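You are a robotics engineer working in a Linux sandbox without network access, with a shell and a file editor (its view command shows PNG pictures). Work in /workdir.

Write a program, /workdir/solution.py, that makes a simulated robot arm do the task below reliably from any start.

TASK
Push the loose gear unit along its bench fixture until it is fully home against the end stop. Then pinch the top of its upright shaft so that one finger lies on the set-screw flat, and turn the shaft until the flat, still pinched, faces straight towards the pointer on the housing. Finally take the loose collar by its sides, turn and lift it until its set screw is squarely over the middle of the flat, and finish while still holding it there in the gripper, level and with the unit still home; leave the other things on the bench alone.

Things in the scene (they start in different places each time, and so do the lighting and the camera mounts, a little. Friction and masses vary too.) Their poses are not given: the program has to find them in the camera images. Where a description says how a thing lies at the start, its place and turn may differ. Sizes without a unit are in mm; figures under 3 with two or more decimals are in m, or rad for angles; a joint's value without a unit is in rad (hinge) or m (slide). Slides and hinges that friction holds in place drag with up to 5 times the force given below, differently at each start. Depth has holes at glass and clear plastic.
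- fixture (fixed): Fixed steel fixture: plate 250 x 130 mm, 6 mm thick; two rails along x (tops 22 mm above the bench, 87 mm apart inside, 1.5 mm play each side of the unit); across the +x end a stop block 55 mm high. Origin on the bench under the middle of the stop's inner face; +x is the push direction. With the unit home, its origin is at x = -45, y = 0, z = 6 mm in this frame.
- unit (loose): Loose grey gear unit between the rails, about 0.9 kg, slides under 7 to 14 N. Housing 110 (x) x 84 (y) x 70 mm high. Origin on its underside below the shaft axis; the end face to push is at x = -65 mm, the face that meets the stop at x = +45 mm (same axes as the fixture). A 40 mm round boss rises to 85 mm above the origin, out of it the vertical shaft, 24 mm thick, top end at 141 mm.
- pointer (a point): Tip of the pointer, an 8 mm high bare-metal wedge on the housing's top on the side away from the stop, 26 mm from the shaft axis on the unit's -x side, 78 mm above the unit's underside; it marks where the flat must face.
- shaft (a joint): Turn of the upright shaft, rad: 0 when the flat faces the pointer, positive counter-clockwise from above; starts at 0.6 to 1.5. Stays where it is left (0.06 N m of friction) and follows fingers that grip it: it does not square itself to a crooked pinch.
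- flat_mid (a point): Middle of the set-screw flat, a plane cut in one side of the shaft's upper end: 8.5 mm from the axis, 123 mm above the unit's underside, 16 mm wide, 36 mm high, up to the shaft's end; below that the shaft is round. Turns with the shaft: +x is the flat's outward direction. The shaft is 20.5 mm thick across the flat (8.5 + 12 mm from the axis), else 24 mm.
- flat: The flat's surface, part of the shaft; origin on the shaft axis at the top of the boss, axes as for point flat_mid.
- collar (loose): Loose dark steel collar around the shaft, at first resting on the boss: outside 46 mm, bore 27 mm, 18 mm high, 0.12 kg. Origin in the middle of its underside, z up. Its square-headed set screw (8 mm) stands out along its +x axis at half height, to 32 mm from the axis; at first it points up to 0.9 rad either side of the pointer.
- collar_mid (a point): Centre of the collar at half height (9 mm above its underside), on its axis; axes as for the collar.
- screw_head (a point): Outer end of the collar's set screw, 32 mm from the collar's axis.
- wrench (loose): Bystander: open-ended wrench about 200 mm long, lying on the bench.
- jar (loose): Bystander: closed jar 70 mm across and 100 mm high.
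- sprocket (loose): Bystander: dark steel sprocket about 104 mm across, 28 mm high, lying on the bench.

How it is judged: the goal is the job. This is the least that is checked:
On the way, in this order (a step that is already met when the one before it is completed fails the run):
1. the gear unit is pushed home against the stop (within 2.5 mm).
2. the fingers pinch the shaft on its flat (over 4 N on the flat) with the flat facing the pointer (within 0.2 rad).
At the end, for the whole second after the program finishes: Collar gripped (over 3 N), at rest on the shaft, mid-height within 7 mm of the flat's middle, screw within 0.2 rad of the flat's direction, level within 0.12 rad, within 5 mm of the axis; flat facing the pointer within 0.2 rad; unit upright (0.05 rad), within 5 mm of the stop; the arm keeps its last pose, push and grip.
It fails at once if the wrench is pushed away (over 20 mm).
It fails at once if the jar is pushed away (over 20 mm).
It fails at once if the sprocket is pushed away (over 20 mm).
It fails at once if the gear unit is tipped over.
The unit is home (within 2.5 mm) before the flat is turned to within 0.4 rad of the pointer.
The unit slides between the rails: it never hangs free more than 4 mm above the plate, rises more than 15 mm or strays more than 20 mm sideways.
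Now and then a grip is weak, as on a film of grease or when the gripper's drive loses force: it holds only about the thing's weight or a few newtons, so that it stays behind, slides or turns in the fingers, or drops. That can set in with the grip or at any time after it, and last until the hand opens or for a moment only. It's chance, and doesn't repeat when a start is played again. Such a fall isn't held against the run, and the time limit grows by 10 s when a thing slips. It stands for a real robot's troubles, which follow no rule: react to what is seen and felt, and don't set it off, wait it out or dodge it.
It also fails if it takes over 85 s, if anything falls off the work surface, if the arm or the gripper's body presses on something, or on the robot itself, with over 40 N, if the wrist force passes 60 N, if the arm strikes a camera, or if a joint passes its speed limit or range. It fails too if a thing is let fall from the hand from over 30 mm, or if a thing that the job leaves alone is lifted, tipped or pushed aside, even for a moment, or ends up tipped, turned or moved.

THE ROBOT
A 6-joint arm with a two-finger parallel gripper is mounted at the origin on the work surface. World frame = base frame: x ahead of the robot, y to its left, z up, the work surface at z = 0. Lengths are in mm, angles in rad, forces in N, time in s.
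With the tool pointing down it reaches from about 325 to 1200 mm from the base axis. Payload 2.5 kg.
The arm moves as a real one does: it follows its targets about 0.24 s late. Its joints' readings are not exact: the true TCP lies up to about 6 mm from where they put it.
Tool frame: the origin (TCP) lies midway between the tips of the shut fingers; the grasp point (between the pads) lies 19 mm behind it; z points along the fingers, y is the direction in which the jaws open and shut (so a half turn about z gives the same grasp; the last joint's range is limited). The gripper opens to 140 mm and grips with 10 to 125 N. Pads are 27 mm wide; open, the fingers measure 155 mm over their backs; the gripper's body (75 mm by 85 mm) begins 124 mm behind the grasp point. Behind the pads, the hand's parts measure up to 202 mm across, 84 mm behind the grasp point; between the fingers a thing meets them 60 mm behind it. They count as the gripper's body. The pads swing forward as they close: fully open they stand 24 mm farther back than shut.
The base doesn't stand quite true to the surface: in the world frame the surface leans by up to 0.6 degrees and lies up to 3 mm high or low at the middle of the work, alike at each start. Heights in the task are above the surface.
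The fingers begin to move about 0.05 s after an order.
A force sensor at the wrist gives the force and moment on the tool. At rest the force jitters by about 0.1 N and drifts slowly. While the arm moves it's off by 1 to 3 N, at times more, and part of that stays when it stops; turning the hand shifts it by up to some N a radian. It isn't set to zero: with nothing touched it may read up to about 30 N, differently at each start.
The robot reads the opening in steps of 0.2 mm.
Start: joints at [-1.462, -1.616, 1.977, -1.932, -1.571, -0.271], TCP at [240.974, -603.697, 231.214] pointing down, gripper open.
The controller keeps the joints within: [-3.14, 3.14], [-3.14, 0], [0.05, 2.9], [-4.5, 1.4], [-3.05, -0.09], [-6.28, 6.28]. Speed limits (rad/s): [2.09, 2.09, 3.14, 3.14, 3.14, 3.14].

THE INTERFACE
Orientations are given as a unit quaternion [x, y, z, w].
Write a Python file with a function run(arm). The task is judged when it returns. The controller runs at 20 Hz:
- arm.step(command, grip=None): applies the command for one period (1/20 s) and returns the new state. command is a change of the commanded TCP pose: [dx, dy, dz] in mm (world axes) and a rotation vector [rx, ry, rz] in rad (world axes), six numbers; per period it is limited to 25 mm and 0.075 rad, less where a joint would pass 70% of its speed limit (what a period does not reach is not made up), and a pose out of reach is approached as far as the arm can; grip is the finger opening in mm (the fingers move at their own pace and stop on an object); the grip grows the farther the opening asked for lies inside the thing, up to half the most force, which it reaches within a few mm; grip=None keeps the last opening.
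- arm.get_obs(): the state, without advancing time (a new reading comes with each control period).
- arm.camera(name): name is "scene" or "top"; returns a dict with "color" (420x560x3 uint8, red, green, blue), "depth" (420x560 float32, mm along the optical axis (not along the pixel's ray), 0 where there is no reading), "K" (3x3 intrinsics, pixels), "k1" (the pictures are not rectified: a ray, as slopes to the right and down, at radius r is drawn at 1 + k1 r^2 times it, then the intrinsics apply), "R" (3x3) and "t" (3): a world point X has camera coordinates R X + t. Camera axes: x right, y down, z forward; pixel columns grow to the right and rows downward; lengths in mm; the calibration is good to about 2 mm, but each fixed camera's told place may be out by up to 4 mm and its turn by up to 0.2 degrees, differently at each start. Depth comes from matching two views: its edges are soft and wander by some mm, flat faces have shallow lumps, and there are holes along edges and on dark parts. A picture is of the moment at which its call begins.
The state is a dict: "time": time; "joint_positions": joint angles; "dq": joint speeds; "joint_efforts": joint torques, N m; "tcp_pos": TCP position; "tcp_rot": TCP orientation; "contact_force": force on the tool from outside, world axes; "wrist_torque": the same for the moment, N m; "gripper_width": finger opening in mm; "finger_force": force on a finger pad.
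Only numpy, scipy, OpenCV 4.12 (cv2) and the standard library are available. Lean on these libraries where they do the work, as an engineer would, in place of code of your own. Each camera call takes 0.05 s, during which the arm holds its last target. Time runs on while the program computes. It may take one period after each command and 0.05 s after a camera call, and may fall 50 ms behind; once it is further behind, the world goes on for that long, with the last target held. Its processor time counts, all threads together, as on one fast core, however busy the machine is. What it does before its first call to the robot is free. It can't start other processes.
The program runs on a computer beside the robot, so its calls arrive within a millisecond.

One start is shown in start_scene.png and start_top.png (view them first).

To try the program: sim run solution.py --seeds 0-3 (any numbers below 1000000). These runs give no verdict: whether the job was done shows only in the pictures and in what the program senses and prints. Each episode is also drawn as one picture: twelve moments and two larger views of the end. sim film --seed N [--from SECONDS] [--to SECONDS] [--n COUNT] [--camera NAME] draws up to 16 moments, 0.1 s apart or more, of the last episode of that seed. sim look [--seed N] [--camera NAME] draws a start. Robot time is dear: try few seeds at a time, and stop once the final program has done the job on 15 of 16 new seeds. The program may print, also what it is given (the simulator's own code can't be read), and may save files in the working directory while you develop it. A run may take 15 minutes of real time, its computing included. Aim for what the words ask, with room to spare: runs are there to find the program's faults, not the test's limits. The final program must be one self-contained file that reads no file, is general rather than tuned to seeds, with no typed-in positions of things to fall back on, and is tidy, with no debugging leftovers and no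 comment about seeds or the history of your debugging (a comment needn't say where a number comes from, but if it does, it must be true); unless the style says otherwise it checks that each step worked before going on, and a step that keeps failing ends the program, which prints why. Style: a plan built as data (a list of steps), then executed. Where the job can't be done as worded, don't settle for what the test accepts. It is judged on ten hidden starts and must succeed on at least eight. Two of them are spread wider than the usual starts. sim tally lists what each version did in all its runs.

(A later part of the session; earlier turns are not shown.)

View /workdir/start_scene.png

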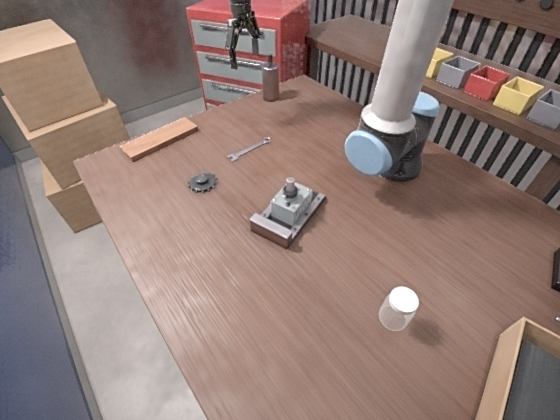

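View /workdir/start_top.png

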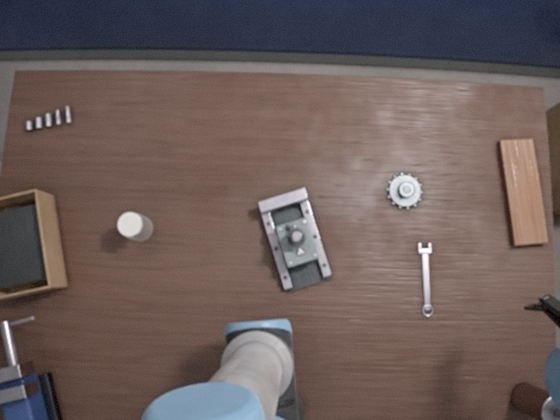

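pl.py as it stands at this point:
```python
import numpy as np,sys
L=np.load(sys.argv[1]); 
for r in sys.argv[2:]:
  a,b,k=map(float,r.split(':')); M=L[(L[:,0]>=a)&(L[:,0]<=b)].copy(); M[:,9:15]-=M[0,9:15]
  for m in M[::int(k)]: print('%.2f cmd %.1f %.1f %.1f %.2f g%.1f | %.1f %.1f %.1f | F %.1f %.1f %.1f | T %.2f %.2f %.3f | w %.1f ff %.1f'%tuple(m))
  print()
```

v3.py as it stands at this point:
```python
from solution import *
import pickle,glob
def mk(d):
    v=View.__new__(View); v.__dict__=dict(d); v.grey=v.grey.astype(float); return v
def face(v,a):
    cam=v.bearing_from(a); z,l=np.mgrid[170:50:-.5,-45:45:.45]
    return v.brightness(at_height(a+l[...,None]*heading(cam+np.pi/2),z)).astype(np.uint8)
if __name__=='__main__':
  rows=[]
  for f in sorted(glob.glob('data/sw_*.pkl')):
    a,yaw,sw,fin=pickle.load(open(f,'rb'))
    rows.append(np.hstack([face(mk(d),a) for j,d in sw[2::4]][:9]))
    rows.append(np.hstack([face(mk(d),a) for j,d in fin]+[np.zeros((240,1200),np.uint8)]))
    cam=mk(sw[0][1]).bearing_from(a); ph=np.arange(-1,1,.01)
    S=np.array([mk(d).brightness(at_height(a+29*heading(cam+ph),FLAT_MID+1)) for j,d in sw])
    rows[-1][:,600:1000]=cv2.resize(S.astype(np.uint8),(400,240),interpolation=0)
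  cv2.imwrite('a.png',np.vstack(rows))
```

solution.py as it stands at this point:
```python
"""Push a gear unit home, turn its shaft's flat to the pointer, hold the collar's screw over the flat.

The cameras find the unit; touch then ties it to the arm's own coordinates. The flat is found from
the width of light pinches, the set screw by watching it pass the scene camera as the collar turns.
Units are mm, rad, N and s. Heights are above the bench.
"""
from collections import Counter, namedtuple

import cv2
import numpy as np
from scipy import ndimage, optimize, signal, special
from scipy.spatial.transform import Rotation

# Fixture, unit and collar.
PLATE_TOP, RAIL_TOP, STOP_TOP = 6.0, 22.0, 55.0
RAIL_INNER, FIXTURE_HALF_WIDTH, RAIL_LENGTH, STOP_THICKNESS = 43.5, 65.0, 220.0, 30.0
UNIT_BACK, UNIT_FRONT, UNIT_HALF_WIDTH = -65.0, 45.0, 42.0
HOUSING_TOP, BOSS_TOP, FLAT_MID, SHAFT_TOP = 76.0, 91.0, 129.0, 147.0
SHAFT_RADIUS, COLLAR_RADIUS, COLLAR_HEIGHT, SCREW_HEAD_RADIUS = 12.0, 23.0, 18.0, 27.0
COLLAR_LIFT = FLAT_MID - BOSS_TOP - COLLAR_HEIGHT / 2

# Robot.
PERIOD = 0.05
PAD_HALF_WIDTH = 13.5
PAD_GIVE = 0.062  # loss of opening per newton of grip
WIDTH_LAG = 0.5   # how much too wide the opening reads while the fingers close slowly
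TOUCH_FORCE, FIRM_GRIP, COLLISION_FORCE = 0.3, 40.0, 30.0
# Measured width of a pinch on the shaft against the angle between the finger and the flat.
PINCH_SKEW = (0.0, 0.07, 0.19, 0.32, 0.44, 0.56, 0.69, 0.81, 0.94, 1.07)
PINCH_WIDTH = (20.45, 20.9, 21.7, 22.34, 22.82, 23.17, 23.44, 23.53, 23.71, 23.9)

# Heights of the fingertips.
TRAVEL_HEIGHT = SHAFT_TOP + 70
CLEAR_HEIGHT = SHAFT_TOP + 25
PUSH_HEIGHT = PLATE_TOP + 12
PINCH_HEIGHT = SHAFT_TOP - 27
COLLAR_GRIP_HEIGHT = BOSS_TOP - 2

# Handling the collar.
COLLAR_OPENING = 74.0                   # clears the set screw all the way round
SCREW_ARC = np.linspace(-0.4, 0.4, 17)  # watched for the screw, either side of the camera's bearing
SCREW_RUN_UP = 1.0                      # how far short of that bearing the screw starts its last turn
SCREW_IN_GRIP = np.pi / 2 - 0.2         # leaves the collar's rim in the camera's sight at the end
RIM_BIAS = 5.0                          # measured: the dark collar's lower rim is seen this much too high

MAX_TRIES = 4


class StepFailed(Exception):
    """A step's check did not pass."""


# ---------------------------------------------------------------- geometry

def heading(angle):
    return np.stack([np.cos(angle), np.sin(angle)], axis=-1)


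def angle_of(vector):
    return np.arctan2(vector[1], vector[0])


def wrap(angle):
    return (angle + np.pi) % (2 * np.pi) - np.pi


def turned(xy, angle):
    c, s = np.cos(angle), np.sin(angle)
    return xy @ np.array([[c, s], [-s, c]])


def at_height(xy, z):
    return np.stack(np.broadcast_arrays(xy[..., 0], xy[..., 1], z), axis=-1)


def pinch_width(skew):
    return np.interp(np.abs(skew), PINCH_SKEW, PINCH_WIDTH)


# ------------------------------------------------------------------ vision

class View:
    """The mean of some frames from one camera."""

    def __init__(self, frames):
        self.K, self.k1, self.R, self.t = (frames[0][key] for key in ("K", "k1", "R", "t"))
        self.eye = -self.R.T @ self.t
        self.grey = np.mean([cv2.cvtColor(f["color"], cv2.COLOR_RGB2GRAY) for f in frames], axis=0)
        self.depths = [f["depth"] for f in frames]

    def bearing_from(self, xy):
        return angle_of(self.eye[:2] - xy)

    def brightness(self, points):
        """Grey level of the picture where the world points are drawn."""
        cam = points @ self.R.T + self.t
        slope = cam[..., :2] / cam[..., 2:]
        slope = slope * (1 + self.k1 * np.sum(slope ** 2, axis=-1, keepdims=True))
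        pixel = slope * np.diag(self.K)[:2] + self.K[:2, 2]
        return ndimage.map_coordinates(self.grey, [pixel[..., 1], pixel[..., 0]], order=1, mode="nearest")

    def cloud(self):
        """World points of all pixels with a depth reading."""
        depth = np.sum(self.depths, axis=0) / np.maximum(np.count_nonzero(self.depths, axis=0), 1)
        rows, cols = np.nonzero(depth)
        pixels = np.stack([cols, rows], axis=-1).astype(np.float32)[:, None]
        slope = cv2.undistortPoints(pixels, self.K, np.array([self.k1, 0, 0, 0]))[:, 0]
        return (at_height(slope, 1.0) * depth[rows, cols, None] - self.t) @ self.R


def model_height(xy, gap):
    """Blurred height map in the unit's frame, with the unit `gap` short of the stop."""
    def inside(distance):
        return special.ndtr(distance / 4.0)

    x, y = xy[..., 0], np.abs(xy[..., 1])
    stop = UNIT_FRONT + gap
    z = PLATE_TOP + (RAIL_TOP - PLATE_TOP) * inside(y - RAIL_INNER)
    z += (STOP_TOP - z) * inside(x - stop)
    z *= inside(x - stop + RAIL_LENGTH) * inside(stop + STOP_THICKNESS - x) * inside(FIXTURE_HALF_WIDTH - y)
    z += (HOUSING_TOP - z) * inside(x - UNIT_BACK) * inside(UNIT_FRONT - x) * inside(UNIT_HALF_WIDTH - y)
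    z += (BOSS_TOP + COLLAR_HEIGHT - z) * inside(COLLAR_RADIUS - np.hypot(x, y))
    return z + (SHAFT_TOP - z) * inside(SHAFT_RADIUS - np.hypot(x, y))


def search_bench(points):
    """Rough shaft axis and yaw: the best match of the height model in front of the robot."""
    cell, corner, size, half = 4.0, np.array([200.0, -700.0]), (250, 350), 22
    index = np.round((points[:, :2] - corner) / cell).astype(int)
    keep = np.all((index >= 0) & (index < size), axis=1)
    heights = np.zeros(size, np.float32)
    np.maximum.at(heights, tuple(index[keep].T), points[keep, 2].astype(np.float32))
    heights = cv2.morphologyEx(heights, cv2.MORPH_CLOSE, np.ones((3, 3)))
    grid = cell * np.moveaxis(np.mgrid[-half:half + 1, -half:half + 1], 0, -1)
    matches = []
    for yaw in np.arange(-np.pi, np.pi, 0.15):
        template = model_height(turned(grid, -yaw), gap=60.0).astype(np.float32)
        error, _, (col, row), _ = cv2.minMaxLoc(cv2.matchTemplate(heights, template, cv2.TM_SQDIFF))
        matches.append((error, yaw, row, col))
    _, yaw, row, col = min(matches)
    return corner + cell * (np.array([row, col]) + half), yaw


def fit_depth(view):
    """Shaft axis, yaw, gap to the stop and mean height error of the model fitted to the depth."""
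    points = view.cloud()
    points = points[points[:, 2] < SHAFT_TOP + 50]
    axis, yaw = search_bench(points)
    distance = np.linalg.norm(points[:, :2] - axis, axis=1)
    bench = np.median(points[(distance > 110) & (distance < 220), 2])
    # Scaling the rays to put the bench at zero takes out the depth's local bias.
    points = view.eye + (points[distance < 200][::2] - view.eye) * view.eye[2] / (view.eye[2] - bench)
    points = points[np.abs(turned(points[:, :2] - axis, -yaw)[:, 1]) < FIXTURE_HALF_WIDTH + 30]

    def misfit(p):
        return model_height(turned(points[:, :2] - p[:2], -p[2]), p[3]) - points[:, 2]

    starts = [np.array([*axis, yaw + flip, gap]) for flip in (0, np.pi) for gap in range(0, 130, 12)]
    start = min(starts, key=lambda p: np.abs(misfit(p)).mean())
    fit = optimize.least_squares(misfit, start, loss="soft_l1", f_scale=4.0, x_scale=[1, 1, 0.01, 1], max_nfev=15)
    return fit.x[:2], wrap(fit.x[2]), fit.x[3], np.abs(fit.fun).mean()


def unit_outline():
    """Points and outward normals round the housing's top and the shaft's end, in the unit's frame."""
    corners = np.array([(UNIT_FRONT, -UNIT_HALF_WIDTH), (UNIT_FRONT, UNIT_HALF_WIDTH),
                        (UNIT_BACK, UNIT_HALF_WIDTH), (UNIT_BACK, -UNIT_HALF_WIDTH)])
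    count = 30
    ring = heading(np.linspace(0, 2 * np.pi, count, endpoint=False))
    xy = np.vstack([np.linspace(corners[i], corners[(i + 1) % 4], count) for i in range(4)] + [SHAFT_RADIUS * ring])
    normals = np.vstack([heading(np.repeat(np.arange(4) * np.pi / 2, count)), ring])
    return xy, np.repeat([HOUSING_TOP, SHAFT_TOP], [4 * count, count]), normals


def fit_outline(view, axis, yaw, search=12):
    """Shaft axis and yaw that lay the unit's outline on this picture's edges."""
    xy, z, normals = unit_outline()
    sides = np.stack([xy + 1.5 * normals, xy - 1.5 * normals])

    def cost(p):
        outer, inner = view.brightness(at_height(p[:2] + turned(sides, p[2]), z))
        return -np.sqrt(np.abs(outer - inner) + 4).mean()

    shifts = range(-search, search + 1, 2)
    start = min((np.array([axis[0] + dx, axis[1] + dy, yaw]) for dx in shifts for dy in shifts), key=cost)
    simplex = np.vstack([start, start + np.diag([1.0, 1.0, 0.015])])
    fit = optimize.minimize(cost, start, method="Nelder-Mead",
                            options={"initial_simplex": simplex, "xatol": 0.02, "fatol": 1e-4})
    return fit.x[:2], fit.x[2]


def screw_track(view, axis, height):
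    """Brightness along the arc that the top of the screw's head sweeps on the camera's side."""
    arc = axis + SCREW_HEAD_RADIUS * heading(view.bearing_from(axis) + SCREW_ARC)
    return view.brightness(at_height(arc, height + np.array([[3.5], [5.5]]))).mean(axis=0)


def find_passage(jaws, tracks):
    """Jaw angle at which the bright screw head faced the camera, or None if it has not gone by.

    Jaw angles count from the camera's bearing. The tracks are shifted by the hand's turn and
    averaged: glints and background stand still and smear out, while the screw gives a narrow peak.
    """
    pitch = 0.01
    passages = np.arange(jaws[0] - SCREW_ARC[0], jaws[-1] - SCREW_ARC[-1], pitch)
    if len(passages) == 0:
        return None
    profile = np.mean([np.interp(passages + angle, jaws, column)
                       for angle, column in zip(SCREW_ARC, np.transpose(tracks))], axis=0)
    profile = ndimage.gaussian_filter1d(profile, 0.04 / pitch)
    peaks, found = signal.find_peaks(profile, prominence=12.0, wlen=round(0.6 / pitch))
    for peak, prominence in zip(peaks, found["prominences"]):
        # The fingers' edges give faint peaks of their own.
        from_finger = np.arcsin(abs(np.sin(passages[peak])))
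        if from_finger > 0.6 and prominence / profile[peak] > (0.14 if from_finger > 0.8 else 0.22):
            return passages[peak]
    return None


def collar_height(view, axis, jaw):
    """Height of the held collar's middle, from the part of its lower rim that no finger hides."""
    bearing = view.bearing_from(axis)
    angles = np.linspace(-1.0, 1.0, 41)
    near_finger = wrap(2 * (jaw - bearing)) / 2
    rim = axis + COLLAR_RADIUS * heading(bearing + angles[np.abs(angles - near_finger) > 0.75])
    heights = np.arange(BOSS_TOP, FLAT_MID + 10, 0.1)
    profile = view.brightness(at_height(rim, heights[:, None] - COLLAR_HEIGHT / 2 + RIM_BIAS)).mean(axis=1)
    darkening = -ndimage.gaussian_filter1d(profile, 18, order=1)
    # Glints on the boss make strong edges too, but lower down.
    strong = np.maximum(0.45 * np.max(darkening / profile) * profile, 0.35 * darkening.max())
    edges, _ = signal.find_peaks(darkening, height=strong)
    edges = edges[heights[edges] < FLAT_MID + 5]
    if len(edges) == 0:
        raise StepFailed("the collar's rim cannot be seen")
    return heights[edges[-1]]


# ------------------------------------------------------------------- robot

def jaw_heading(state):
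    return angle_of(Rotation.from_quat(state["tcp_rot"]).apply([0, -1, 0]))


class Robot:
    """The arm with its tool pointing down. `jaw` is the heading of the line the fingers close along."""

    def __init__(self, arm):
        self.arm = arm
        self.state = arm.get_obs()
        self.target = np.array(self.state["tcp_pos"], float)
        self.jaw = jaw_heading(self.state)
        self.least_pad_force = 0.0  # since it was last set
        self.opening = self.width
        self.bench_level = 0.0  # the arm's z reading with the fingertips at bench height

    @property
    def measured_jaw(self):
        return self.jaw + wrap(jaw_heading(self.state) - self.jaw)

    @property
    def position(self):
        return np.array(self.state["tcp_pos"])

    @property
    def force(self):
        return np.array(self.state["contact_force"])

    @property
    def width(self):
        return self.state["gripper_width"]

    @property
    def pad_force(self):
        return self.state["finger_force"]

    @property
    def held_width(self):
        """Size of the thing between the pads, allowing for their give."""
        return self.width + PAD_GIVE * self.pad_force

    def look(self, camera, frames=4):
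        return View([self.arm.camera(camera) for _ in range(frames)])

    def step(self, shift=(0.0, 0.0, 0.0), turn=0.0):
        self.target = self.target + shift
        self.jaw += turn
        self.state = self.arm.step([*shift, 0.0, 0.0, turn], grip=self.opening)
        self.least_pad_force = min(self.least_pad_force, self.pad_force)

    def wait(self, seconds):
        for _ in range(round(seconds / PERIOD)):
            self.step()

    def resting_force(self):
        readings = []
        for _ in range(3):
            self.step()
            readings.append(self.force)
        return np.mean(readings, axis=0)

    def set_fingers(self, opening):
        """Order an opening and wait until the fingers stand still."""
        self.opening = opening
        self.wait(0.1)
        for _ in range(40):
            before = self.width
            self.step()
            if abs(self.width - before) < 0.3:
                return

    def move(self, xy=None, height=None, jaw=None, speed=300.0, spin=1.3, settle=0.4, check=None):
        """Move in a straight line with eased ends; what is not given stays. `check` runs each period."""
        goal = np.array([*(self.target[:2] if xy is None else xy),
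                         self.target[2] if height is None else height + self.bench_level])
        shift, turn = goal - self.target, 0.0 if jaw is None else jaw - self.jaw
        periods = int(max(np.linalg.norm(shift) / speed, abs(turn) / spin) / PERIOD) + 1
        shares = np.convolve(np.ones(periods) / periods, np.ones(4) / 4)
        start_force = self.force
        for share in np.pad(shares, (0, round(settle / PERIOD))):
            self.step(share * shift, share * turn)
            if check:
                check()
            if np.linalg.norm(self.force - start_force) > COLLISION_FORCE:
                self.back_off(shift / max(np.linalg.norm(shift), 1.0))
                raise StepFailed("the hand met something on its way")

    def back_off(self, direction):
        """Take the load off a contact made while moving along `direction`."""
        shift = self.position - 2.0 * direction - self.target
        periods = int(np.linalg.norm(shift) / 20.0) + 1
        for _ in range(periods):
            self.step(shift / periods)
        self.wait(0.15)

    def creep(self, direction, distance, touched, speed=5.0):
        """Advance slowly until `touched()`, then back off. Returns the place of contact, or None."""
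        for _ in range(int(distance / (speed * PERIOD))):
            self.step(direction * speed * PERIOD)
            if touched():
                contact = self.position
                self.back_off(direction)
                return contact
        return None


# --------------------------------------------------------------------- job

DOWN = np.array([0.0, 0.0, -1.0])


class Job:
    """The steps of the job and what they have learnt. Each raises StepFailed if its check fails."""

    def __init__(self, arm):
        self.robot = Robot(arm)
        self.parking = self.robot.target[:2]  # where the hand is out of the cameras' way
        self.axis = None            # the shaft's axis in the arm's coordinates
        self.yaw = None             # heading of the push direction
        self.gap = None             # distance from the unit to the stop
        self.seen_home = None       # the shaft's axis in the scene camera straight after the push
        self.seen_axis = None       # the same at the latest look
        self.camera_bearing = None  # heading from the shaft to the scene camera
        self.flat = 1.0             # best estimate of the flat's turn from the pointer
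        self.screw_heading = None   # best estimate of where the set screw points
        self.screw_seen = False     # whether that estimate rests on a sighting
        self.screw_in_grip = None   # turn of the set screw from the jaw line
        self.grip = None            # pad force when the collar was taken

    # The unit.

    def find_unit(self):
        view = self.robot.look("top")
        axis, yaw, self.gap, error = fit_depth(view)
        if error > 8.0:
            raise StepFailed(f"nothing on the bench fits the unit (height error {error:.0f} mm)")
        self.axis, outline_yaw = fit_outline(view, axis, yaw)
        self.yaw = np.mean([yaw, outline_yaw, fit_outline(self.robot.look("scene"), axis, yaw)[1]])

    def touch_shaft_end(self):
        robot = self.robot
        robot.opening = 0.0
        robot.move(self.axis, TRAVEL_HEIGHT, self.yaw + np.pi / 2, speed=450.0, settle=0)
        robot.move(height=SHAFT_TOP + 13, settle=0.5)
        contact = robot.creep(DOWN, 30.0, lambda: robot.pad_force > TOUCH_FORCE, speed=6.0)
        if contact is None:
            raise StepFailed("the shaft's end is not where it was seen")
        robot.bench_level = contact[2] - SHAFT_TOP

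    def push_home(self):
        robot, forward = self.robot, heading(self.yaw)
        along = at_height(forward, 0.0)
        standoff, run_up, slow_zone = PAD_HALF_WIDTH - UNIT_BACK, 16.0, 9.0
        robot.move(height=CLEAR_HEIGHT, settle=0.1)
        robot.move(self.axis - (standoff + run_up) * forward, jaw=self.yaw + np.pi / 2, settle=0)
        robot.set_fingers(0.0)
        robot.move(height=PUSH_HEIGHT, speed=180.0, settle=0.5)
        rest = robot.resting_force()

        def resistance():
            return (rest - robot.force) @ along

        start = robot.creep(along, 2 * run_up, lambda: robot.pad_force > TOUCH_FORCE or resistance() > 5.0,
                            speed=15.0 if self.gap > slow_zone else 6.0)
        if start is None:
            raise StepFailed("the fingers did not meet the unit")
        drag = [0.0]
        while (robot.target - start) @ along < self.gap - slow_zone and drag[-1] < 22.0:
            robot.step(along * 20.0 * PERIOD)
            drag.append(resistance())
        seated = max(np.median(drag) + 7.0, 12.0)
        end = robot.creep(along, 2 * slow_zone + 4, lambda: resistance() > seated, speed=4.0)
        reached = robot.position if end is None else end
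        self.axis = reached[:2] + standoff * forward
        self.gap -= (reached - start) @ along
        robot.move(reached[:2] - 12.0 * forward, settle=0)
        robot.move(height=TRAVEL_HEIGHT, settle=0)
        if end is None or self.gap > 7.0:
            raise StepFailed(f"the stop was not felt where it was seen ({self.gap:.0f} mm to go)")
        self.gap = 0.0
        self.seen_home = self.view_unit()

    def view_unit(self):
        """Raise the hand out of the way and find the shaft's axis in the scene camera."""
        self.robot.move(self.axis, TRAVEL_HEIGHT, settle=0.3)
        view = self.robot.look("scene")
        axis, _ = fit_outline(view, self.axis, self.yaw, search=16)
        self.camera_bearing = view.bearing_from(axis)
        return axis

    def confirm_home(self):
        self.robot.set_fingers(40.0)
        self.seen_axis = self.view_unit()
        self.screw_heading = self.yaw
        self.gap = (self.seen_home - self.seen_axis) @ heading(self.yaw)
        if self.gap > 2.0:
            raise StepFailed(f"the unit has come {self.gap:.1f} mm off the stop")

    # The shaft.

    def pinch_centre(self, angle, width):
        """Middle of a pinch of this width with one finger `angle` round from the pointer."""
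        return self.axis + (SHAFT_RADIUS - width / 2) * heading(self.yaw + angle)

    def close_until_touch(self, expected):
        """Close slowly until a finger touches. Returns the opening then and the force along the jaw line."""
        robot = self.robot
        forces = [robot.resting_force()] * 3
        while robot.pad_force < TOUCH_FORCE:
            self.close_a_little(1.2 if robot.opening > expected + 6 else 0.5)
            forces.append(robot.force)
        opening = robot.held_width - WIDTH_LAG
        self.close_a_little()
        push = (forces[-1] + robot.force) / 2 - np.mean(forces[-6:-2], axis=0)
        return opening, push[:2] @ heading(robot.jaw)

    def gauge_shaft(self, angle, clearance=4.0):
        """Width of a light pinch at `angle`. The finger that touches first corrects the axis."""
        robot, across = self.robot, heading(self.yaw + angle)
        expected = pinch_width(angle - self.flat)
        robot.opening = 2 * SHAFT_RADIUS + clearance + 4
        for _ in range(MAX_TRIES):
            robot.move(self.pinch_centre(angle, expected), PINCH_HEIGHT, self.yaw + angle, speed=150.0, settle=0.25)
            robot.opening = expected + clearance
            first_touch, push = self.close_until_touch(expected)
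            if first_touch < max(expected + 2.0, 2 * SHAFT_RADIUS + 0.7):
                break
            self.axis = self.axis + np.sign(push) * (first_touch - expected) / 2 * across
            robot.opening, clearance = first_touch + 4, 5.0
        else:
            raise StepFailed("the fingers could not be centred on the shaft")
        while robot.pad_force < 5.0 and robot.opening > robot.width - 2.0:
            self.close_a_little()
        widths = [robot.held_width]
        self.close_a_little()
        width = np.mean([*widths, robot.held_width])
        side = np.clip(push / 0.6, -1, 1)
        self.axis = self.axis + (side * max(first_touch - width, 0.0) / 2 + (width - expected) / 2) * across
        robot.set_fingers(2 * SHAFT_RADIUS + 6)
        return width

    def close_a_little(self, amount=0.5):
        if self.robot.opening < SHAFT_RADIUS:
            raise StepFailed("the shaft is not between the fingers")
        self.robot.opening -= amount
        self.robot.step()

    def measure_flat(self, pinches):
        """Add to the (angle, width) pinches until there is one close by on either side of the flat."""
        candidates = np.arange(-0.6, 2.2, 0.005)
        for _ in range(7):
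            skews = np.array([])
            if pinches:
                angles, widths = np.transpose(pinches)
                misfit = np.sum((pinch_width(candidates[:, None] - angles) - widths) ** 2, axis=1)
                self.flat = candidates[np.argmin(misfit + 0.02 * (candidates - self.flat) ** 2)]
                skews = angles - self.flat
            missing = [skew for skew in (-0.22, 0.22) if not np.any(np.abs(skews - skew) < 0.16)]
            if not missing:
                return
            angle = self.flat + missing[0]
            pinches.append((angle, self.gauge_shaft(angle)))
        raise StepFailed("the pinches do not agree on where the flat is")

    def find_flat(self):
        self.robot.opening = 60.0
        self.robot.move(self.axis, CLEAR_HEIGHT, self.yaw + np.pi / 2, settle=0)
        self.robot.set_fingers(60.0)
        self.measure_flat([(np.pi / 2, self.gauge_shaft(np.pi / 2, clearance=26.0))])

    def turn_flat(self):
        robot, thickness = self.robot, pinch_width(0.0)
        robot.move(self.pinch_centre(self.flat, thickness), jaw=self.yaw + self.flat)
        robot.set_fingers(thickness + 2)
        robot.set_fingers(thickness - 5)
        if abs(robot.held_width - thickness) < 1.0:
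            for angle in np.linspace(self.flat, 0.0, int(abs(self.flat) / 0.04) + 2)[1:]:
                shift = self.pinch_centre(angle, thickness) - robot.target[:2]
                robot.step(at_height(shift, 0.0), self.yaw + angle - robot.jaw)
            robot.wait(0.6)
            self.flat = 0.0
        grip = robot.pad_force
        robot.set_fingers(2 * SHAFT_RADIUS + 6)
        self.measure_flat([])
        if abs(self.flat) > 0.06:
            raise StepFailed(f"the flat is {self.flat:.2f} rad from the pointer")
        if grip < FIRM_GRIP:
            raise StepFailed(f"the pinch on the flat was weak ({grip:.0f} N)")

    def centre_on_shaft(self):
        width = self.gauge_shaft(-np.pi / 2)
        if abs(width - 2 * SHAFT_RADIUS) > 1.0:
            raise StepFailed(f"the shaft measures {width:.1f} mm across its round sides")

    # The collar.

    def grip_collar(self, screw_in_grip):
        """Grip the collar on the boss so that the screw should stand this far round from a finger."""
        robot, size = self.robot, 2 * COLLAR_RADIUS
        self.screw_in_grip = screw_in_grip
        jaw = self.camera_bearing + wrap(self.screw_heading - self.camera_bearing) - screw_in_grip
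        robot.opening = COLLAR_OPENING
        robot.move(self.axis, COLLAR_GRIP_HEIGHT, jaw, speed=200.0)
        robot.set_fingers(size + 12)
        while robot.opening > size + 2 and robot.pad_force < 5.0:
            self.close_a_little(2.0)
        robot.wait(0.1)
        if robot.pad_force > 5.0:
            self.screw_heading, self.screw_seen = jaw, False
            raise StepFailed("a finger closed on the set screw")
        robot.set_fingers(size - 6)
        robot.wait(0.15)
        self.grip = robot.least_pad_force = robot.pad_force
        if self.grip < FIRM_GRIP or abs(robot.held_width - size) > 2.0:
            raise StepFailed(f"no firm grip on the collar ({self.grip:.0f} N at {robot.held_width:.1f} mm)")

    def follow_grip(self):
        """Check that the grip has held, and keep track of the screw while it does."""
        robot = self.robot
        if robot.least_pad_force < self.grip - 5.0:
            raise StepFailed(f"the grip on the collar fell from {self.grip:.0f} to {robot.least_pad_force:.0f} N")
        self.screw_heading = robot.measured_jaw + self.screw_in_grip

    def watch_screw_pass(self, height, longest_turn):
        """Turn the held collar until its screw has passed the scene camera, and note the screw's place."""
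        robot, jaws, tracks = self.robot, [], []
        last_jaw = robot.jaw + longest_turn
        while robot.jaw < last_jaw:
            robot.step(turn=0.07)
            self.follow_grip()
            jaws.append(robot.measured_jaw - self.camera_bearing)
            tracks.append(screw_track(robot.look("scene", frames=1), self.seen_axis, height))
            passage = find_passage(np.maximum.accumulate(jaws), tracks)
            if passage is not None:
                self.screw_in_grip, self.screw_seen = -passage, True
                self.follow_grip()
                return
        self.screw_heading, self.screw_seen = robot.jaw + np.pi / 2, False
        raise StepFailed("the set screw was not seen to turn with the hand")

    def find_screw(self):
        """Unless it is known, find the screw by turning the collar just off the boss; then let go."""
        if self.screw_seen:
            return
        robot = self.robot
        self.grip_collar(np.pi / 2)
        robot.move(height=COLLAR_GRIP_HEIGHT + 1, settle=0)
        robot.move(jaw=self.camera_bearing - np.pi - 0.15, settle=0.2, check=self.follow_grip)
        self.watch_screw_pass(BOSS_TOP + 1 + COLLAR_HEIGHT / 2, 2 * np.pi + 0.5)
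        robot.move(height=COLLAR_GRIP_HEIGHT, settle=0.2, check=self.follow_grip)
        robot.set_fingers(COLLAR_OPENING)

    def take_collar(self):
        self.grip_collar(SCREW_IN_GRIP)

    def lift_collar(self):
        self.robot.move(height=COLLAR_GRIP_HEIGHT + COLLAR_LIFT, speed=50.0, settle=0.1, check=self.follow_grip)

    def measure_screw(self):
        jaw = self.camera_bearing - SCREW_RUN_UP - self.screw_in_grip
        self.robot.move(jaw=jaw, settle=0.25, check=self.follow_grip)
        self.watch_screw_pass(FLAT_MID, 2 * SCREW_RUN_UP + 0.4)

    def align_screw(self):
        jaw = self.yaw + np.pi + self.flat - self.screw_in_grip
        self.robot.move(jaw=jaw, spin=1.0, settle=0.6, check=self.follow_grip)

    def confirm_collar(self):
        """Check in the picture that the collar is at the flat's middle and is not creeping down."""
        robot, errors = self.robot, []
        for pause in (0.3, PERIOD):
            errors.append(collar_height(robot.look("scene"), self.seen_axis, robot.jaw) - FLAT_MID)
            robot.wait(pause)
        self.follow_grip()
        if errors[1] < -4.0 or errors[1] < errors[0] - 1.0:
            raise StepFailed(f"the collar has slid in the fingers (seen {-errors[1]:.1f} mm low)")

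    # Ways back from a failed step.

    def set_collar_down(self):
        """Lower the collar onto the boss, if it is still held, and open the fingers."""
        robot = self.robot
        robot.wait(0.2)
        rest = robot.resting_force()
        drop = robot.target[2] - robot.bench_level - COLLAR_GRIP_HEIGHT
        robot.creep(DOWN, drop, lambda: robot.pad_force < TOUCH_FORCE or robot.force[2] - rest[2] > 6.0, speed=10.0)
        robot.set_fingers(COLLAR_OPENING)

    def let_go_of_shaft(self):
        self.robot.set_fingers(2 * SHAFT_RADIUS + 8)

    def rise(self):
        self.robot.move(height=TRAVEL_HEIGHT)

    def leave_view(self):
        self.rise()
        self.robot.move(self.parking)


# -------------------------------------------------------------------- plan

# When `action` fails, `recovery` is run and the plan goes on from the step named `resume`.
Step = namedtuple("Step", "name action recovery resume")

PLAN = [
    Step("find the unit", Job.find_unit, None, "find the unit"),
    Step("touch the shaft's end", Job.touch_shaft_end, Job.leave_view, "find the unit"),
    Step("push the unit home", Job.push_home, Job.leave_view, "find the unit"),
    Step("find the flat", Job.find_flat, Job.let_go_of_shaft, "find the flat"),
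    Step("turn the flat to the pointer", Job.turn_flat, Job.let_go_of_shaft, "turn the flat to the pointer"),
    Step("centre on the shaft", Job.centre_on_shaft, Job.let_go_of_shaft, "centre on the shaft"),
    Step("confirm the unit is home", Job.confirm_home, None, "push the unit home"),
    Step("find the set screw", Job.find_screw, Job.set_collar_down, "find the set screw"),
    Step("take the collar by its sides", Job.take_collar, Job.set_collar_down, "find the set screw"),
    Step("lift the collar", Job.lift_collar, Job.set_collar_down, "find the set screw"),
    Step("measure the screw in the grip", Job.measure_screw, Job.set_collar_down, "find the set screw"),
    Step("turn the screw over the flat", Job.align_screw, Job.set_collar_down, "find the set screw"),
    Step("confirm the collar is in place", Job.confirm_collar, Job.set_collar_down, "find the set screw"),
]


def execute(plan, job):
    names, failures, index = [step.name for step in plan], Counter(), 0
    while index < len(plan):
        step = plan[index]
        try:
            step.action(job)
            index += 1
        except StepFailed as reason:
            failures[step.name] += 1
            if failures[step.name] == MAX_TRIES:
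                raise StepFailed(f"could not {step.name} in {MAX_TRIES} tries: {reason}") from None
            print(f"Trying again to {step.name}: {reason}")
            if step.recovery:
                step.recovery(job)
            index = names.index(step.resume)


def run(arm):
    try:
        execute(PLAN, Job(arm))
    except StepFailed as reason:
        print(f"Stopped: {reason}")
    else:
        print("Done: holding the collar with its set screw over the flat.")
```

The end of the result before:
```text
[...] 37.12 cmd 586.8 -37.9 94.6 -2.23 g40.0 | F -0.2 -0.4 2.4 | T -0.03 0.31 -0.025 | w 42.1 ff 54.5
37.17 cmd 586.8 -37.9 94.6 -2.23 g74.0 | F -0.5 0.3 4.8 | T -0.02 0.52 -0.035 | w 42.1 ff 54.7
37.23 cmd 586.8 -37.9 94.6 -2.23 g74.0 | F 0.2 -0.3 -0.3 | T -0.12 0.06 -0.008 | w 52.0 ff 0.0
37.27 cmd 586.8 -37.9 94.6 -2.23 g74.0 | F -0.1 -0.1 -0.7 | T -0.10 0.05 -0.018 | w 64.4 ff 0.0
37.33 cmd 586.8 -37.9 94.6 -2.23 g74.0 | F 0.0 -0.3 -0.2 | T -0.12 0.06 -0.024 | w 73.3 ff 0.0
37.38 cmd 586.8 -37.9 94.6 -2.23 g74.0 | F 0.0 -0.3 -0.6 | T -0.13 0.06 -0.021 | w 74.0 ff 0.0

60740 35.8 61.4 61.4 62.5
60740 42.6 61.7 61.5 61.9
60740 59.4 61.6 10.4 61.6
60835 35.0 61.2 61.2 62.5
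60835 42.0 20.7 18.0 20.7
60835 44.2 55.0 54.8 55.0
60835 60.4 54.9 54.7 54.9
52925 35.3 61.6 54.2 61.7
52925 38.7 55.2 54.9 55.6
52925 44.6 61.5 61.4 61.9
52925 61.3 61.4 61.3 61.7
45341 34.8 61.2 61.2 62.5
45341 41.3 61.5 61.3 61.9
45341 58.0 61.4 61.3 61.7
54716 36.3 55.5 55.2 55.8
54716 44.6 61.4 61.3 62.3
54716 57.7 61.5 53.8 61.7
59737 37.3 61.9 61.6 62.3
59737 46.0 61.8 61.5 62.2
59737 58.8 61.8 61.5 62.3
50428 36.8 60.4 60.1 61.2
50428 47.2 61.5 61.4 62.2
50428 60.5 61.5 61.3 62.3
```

```bash
cd /workdir; python3 - <<'E'
import numpy as np,glob
for n in (60740,60835,52925,45341,54716,59737,50428,61889,50097,57202):
    L=np.load(f'data/log{n}.npy'); m=(L[:,5]==40)&(L[:,-1]>1); i=np.flatnonzero(m)
    for seg in np.split(i,np.flatnonzero(np.diff(i)>1)+1):
        if len(seg)<20: continue
        seg=seg[L[seg,8]>L[seg,8].max()-.4]
        f=L[seg,-1]; print(n,L[seg[0],[0,8]].round(1),f[0].round(1),np.ptp(f).round(2),np.abs(np.diff(L[seg,12:15],axis=0)).max(0).round(3))
E
f(){ python3 pl.py "$@" | sed 's/| [^F|]*| F/| F/'; }; f data/log54716.npy 57.6:59.8:1
```

```text
60740 [35.8 95. ] 60.6 1.84 [0.103 0.23  0.07 ]
60740 [ 44. 123.] 61.7 0.2 [0.099 0.103 0.07 ]
60740 [61.1 95.4] 10.4 43.77 [0.092 0.096 0.027]
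60835 [35.1 94.1] 61.2 1.22 [0.05  0.333 0.079]
60835 [ 45.6 122.2] 54.8 0.01 [0.04  0.034 0.089]
60835 [60.5 94.1] 54.9 0.2 [0.056 0.093 0.071]
52925 [35.8 95.3] 61.7 7.51 [0.113 0.187 0.121]
52925 [39.2 95.2] 55.0 0.62 [0.141 0.165 0.028]
52925 [ 46.  123.3] 61.7 0.17 [0.035 0.036 0.042]
52925 [61.3 95.3] 61.5 0.41 [0.13  0.221 0.031]
45341 [35.1 96.2] 61.2 1.32 [0.187 0.309 0.027]
45341 [ 42.7 124.3] 61.7 0.19 [0.036 0.034 0.044]
45341 [58.  96.3] 61.5 0.43 [0.178 0.236 0.032]
54716 [36.8 95. ] 55.4 0.61 [0.093 0.066 0.106]
54716 [ 46.1 123.1] 61.8 0.1 [0.053 0.061 0.083]
54716 [58.3 95.1] 61.4 7.9 [0.096 0.129 0.117]
59737 [37.3 94.9] 61.8 0.79 [0.123 0.161 0.044]
59737 [ 47.5 123. ] 61.7 0.09 [0.036 0.031 0.034]
59737 [58.8 94.9] 61.8 0.81 [0.062 0.12  0.05 ]
50428 [36.9 95. ] 60.3 1.04 [0.073 0.179 0.091]
50428 [ 48.7 123. ] 61.7 0.07 [0.039 0.051 0.079]
50428 [60.5 95. ] 61.5 0.97 [0.079 0.259 0.065]
61889 [35.7 95. ] 54.8 0.57 [0.134 0.18  0.063]
61889 [ 45.6 123.1] 61.8 0.06 [0.047 0.035 0.035]
61889 [58.6 95. ] 61.4 0.88 [0.051 0.083 0.038]
61889 [ 70.6 123. ] 54.8 0.06 [0.035 0.056 0.039]
61889 [81.9 95. ] 4.9 0.05 [0.041 0.108 0.028]
50097 [37.6 95.6] 54.6 0.63 [0.104 0.187 0.041]
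50097 [ 45.4 123.6] 61.7 0.14 [0.042 0.041 0.045]
57202 [38.2 94.9] 54.9 0.68 [0.046 0.156 0.057]
57202 [ 47. 123.] 61.7 0.2 [0.036 0.053 0.059]
57.64 cmd 606.9 -23.8 94.5 1.50 g40.0 | F 0.0 0.0 0.0 | T 0.00 0.00 0.000 | w 47.9 ff 0.0
57.69 cmd 606.9 -23.8 94.5 1.50 g40.0 | F 0.3 0.3 6.3 | T 0.15 0.06 0.015 | w 42.5 ff 61.5
57.74 cmd 606.9 -23.8 94.5 1.50 g40.0 | F -0.4 0.6 6.4 | T 0.16 0.10 0.017 | w 42.5 ff 61.4
57.79 cmd 606.9 -23.8 94.5 1.50 g40.0 | F -0.4 0.7 6.5 | T 0.16 0.14 0.021 | w 42.5 ff 61.5
57.84 cmd 606.9 -23.8 94.5 1.50 g40.0 | F -0.5 0.8 6.8 | T 0.16 0.14 0.026 | w 42.5 ff 61.5
57.89 cmd 606.9 -23.8 94.5 1.50 g40.0 | F -0.6 0.8 6.7 | T 0.18 0.16 0.030 | w 42.5 ff 61.5
57.94 cmd 606.9 -23.8 94.5 1.48 g40.0 | F -0.5 0.6 6.5 | T 0.18 0.16 0.022 | w 42.5 ff 61.5
57.99 cmd 606.9 -23.8 94.5 1.45 g40.0 | F -0.5 0.6 6.2 | T 0.13 0.08 0.039 | w 42.5 ff 61.5
58.04 cmd 606.9 -23.8 94.5 1.40 g40.0 | F -0.1 0.2 5.9 | T 0.09 0.01 0.037 | w 42.5 ff 61.5
58.09 cmd 606.9 -23.8 94.6 1.34 g40.0 | F 0.6 0.2 6.4 | T 0.06 0.00 0.029 | w 42.5 ff 61.5
58.14 cmd 606.9 -23.8 94.6 1.28 g40.0 | F -0.4 0.3 5.6 | T 0.04 0.00 0.018 | w 42.5 ff 61.5
58.19 cmd 606.9 -23.8 94.6 1.22 g40.0 | F -0.3 0.2 4.6 | T 0.05 0.00 -0.024 | w 42.5 ff 61.4
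58.24 cmd 606.9 -23.8 94.7 1.15 g40.0 | F 0.3 -0.9 5.0 | T 0.07 0.02 -0.019 | w 42.5 ff 61.4
58.29 cmd 606.9 -23.8 94.7 1.09 g40.0 | F -0.1 -1.3 5.0 | T 0.09 0.04 -0.096 | w 42.5 ff 61.4
58.34 cmd 606.9 -23.8 94.8 1.03 g40.0 | F -0.3 -1.0 5.1 | T 0.10 0.05 -0.129 | w 42.5 ff 61.4
58.39 cmd 606.9 -23.8 94.8 0.96 g40.0 | F -0.2 -0.0 4.4 | T 0.13 0.06 -0.174 | w 42.5 ff 61.3
58.44 cmd 606.9 -23.8 94.8 0.90 g40.0 | F -0.2 -1.2 4.3 | T 0.14 0.08 -0.195 | w 42.5 ff 61.3
58.49 cmd 606.9 -23.8 94.9 0.84 g40.0 | F -0.2 -1.4 2.9 | T 0.19 0.09 -0.231 | w 42.5 ff 61.4
58.54 cmd 606.9 -23.8 94.9 0.78 g40.0 | F -0.4 0.4 2.2 | T 0.20 0.09 -0.291 | w 42.5 ff 61.4
58.59 cmd 606.9 -23.8 95.0 0.71 g40.0 | F -0.1 -0.0 1.7 | T 0.24 0.10 -0.312 | w 42.5 ff 61.4
58.64 cmd 606.9 -23.8 95.0 0.65 g40.0 | F -0.4 0.0 1.9 | T 0.28 0.10 -0.341 | w 42.5 ff 61.5
58.69 cmd 606.9 -23.8 95.0 0.59 g40.0 | F -0.6 1.1 2.5 | T 0.35 0.11 -0.373 | w 42.5 ff 61.5
58.74 cmd 606.9 -23.8 95.1 0.52 g40.0 | F -0.3 0.7 1.9 | T 0.42 0.09 -0.373 | w 42.5 ff 61.5
58.79 cmd 606.9 -23.8 95.1 0.46 g40.0 | F -1.5 0.8 1.2 | T 0.46 0.09 -0.410 | w 42.5 ff 61.5
58.84 cmd 606.9 -23.8 95.2 0.40 g40.0 | F -0.9 -0.9 0.2 | T 0.51 0.07 -0.396 | w 42.5 ff 61.6
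58.89 cmd 606.9 -23.8 95.2 0.34 g40.0 | F -0.9 0.2 0.2 | T 0.55 0.07 -0.432 | w 42.5 ff 61.6
58.94 cmd 606.9 -23.8 95.2 0.27 g40.0 | F -1.2 0.2 2.2 | T 0.58 0.07 -0.436 | w 42.5 ff 61.6
58.99 cmd 606.9 -23.8 95.3 0.21 g40.0 | F -0.7 0.1 0.1 | T 0.62 0.08 -0.422 | w 42.5 ff 61.6
59.04 cmd 606.9 -23.8 95.3 0.15 g40.0 | F -1.2 1.0 0.1 | T 0.63 0.07 -0.425 | w 42.5 ff 61.6
59.09 cmd 606.9 -23.8 95.4 0.08 g40.0 | F 0.0 0.9 -0.6 | T 0.65 0.06 -0.425 | w 42.5 ff 61.6
59.14 cmd 606.9 -23.8 95.4 0.02 g40.0 | F 0.4 0.5 -1.3 | T 0.68 0.04 -0.401 | w 42.5 ff 61.7
59.19 cmd 606.9 -23.8 95.4 -0.03 g40.0 | F -0.5 0.1 -1.5 | T 0.70 0.05 -0.383 | w 42.5 ff 61.7
59.24 cmd 606.9 -23.8 95.5 -0.06 g40.0 | F -0.5 0.1 -1.1 | T 0.72 0.03 -0.379 | w 42.5 ff 61.7
59.29 cmd 606.9 -23.8 95.5 -0.07 g40.0 | F -0.1 0.9 -1.9 | T 0.72 0.03 -0.373 | w 42.5 ff 61.7
59.34 cmd 606.9 -23.8 95.5 -0.07 g40.0 | F -1.0 0.6 -1.1 | T 0.78 0.02 -0.327 | w 42.5 ff 61.7
59.39 cmd 606.9 -23.8 95.5 -0.07 g40.0 | F -0.4 1.1 -1.0 | T 0.78 0.01 -0.329 | w 42.5 ff 61.7
59.44 cmd 606.9 -23.8 95.5 -0.07 g40.0 | F -0.7 0.7 -1.4 | T 0.79 -0.00 -0.308 | w 42.5 ff 61.7
59.49 cmd 606.9 -23.8 95.5 -0.07 g40.0 | F 0.5 0.6 -1.5 | T 0.79 -0.00 -0.306 | w 42.5 ff 61.7
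59.54 cmd 606.9 -23.8 95.5 -0.07 g40.0 | F 0.1 0.5 -1.5 | T 0.82 0.01 -0.270 | w 42.5 ff 61.7
59.59 cmd 606.9 -23.8 95.5 -0.07 g40.0 | F 0.3 0.3 -1.1 | T 0.83 -0.01 -0.272 | w 42.5 ff 61.7
59.64 cmd 606.9 -23.8 95.5 -0.07 g40.0 | F -0.1 0.7 -1.6 | T 0.84 0.00 -0.271 | w 42.5 ff 61.7
59.69 cmd 606.9 -23.8 95.5 -0.07 g40.0 | F 0.2 0.2 -0.6 | T 0.80 -0.00 -0.264 | w 42.1 ff 53.8
59.74 cmd 606.9 -23.8 95.3 -0.07 g40.0 | F 0.0 0.0 0.0 | T 0.82 0.00 -0.257 | w 42.1 ff 54.4
59.79 cmd 606.9 -23.8 95.1 -0.07 g40.0 | F -0.2 0.0 0.1 | T 0.82 0.04 -0.260 | w 42.1 ff 54.4
```

```bash
cd /workdir; python3 - <<'E'
s=open('solution.py').read()
def rep(a,b):
    global s
    assert s.count(a)==1,(a,s.count(a)); s=s.replace(a,b)
rep("SCREW_IN_GRIP = np.pi / 2 - 0.2         # leaves the collar's rim in the camera's sight at the end\n","")
rep("        self.least_pad_force = 0.0  # since it was last set\n","")
rep("        self.least_pad_force = min(self.least_pad_force, self.pad_force)\n","")
rep('''    def grip_collar(self, screw_in_grip):
        """Grip the collar on the boss so that the screw should stand this far round from a finger."""''','''    def grip_collar(self):
        """Grip the collar on the boss so that the screw should stand midway between the fingers."""''')
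rep("self.screw_in_grip = screw_in_grip","self.screw_in_grip = np.pi / 2")
rep("self.camera_bearing) - screw_in_grip","self.camera_bearing) - self.screw_in_grip")
rep("self.grip = robot.least_pad_force = robot.pad_force","self.grip, self.grip_band = robot.pad_force, 4.0")
rep('''        self.grip = None            # pad force when the collar was taken
''','''        self.grip = None            # pad force on the collar
        self.grip_band = None       # a greater change of it means that the collar has shifted
''')
rep('''        if robot.least_pad_force < self.grip - 5.0:
            raise StepFailed(f"the grip on the collar fell from {self.grip:.0f} to {robot.least_pad_force:.0f} N")''','''        if abs(robot.pad_force - self.grip) > self.grip_band:
            raise StepFailed(f"the grip on the collar changed from {self.grip:.0f} to {robot.pad_force:.0f} N")''')
rep("self.grip_collar(np.pi / 2)","self.grip_collar()")
rep('''    def take_collar(self):
        self.grip_collar(SCREW_IN_GRIP)

''','')
rep("Job.take_collar","Job.grip_collar")
rep('''settle=0.1, check=self.follow_grip)
''','''settle=0.1, check=self.follow_grip)
        self.grip, self.grip_band = self.robot.pad_force, 1.0
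''')
rep('''        self.screw_heading, self.screw_seen = robot.jaw + np.pi / 2, False
''','''        # A different grip next time, in case the screw is hidden against a finger.
        self.screw_heading, self.screw_seen = self.screw_heading + 0.4, False
''')
rep('''            robot.wait(pause)
        self.follow_grip()
''','''            robot.wait(pause, check=self.follow_grip)
''')
rep('''    def wait(self, seconds):
        for _ in range(round(seconds / PERIOD)):
            self.step()
''','''    def wait(self, seconds, check=None):
        for _ in range(round(seconds / PERIOD)):
            self.step()
            if check:
                check()
''')
rep("heights[edges] < FLAT_MID + 5","heights[edges] < FLAT_MID + 8")
open('solution.py','w').write(s)
s=open('dev.py').read(); rep("SCREW_IN_GRIP","np.pi/2"); open('dev.py','w').write(s)
E
python3 - <<'E'
from v3 import *
for f in sorted(glob.glob('data/sw_*.pkl')):
    a,yaw,sw,fin=pickle.load(open(f,'rb'))
    print(np.round([collar_height(mk(d),a,j)-FLAT_MID for j,d in fin+sw[::3]],1))
E
rm data/rec_*; cat solution.py dev.py > t.py; sim run t.py --seeds 100-105 | grep -v drawn
```

```text
[-0.2 -5.7  5.9  0.1  0.6 -0.3 -0.3 -0.3 -0.2 -0.2 -0.3 -0.  -0.2  1.
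  1.6  4.2  5.4]
[-0.1 -5.  -9.9  1.8  2.   1.9  0.9  0.2 -0.2 -0.6 -0.   1.5  1.8  1.3
 -0.3 -0.5 -0. ]
[ 1.6 -4.2 -9.2  0.1 -0.3 -0.  -0.2 -0.2 -0.5 -1.7 -0.3 -0.3 -0.   0.5
  0.1  5.4  6.7]
seed 100: ran (49.4 s, 0.15 s of it while the program computed)
  peaks (forces smoothed over 0.04 s; joint_speed as a share of its limit): {'wrist_N': 20.52, 'joint_speed': 0.42}
  printed:
    id 57301
    gap err 1.5
    height err 1.3 height err 1.4 Done: holding the collar with its set screw over the flat.
    [0.0, 4.7, 14.8, 22.4, 28.6, 31.2, 32.2, 38.5, 40.5, 41.4, 45.5, 47.4, 48.1]
    yaw -0.33 flat 0.015 offstop -0.41 screw2-screw1 0.073 grip 56.7/56.8 dz 5.4
seed 101: ran (50.16 s, 0.16 s of it while the program computed)
  peaks (forces smoothed over 0.04 s; joint_speed as a share of its limit): {'wrist_N': 24.17, 'joint_speed': 0.44}
  printed:
    id 59435
    gap err 2.7
    height err 1.1 height err 1.1 Done: holding the collar with its set screw over the flat.
    [0.0, 5.1, 16.5, 21.7, 28.4, 31.1, 32.1, 38.9, 40.8, 41.6, 45.8, 48.1, 48.9]
    yaw 0.07 flat 0.010 offstop 0.21 screw2-screw1 0.003 grip 55.3/55.2 dz 4.8
seed 102: ran (52.59 s, 0.14 s of it while the program computed)
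  peaks (forces smoothed over 0.04 s; joint_speed as a share of its limit): {'wrist_N': 25.25, 'joint_speed': 0.45}
  printed:
    id 54199
    gap err -1.0
    height err 0.8 height err 0.8 Done: holding the collar with its set screw over the flat.
    [0.0, 4.8, 15.9, 22.8, 29.1, 31.8, 32.8, 41.3, 43.3, 44.1, 48.3, 50.5, 51.3]
    yaw -0.14 flat 0.005 offstop -0.15 screw2-screw1 -0.006 grip 54.8/54.7 dz 5.4
seed 103: ran (56.4 s, 0.15 s of it while the program computed)
  peaks (forces smoothed over 0.04 s; joint_speed as a share of its limit): {'wrist_N': 17.1, 'joint_speed': 0.4}
  printed:
    id 43991
    gap err -2.2
    [t=33.1] Trying again to find the set screw: the grip on the collar changed from 48 to 14 N
    [t=37.9] Trying again to find the set screw: the grip on the collar changed from 55 to 13 N
    height err -0.9 height err -0.9 Done: holding the collar with its set screw over the flat.
    [0.0, 4.2, 14.8, 20.2, 26.9, 29.6, 30.6, 33.1, 37.9, 45.2, 46.8, 47.6, 51.9, 54.4, 55.1]
    yaw 0.26 flat 0.000 offstop 0.94 screw2-screw1 0.034 grip 55.1/55.2 dz 6.9
seed 104: ran (53.33 s, 0.12 s of it while the program computed)
  peaks (forces smoothed over 0.04 s; joint_speed as a share of its limit): {'wrist_N': 23.44, 'joint_speed': 0.48}
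  printed:
    id 51198
    gap err 2.0
    height err 0.6 height err 0.6 Done: holding the collar with its set screw over the flat.
    [0.0, 4.8, 16.5, 23.4, 29.9, 32.6, 33.6, 42.1, 44.1, 45.0, 49.2, 51.3, 52.0]
    yaw -0.26 flat 0.010 offstop -0.39 screw2-screw1 -0.026 grip 54.7/54.7 dz 5.5
seed 105: ran (50.83 s, 0.12 s of it while the program computed)
  peaks (forces smoothed over 0.04 s; joint_speed as a share of its limit): {'wrist_N': 25.55, 'joint_speed': 0.49}
  printed:
    id 53282
    gap err 2.1
    height err -0.1 height err -0.1 Done: holding the collar with its set screw over the flat.
    [0.0, 5.2, 16.0, 21.7, 28.4, 31.1, 32.1, 39.8, 41.3, 42.1, 46.3, 48.8, 49.5]
    yaw 0.01 flat 0.010 offstop 0.05 screw2-screw1 0.013 grip 54.7/54.8 dz 4.9
6 run
```

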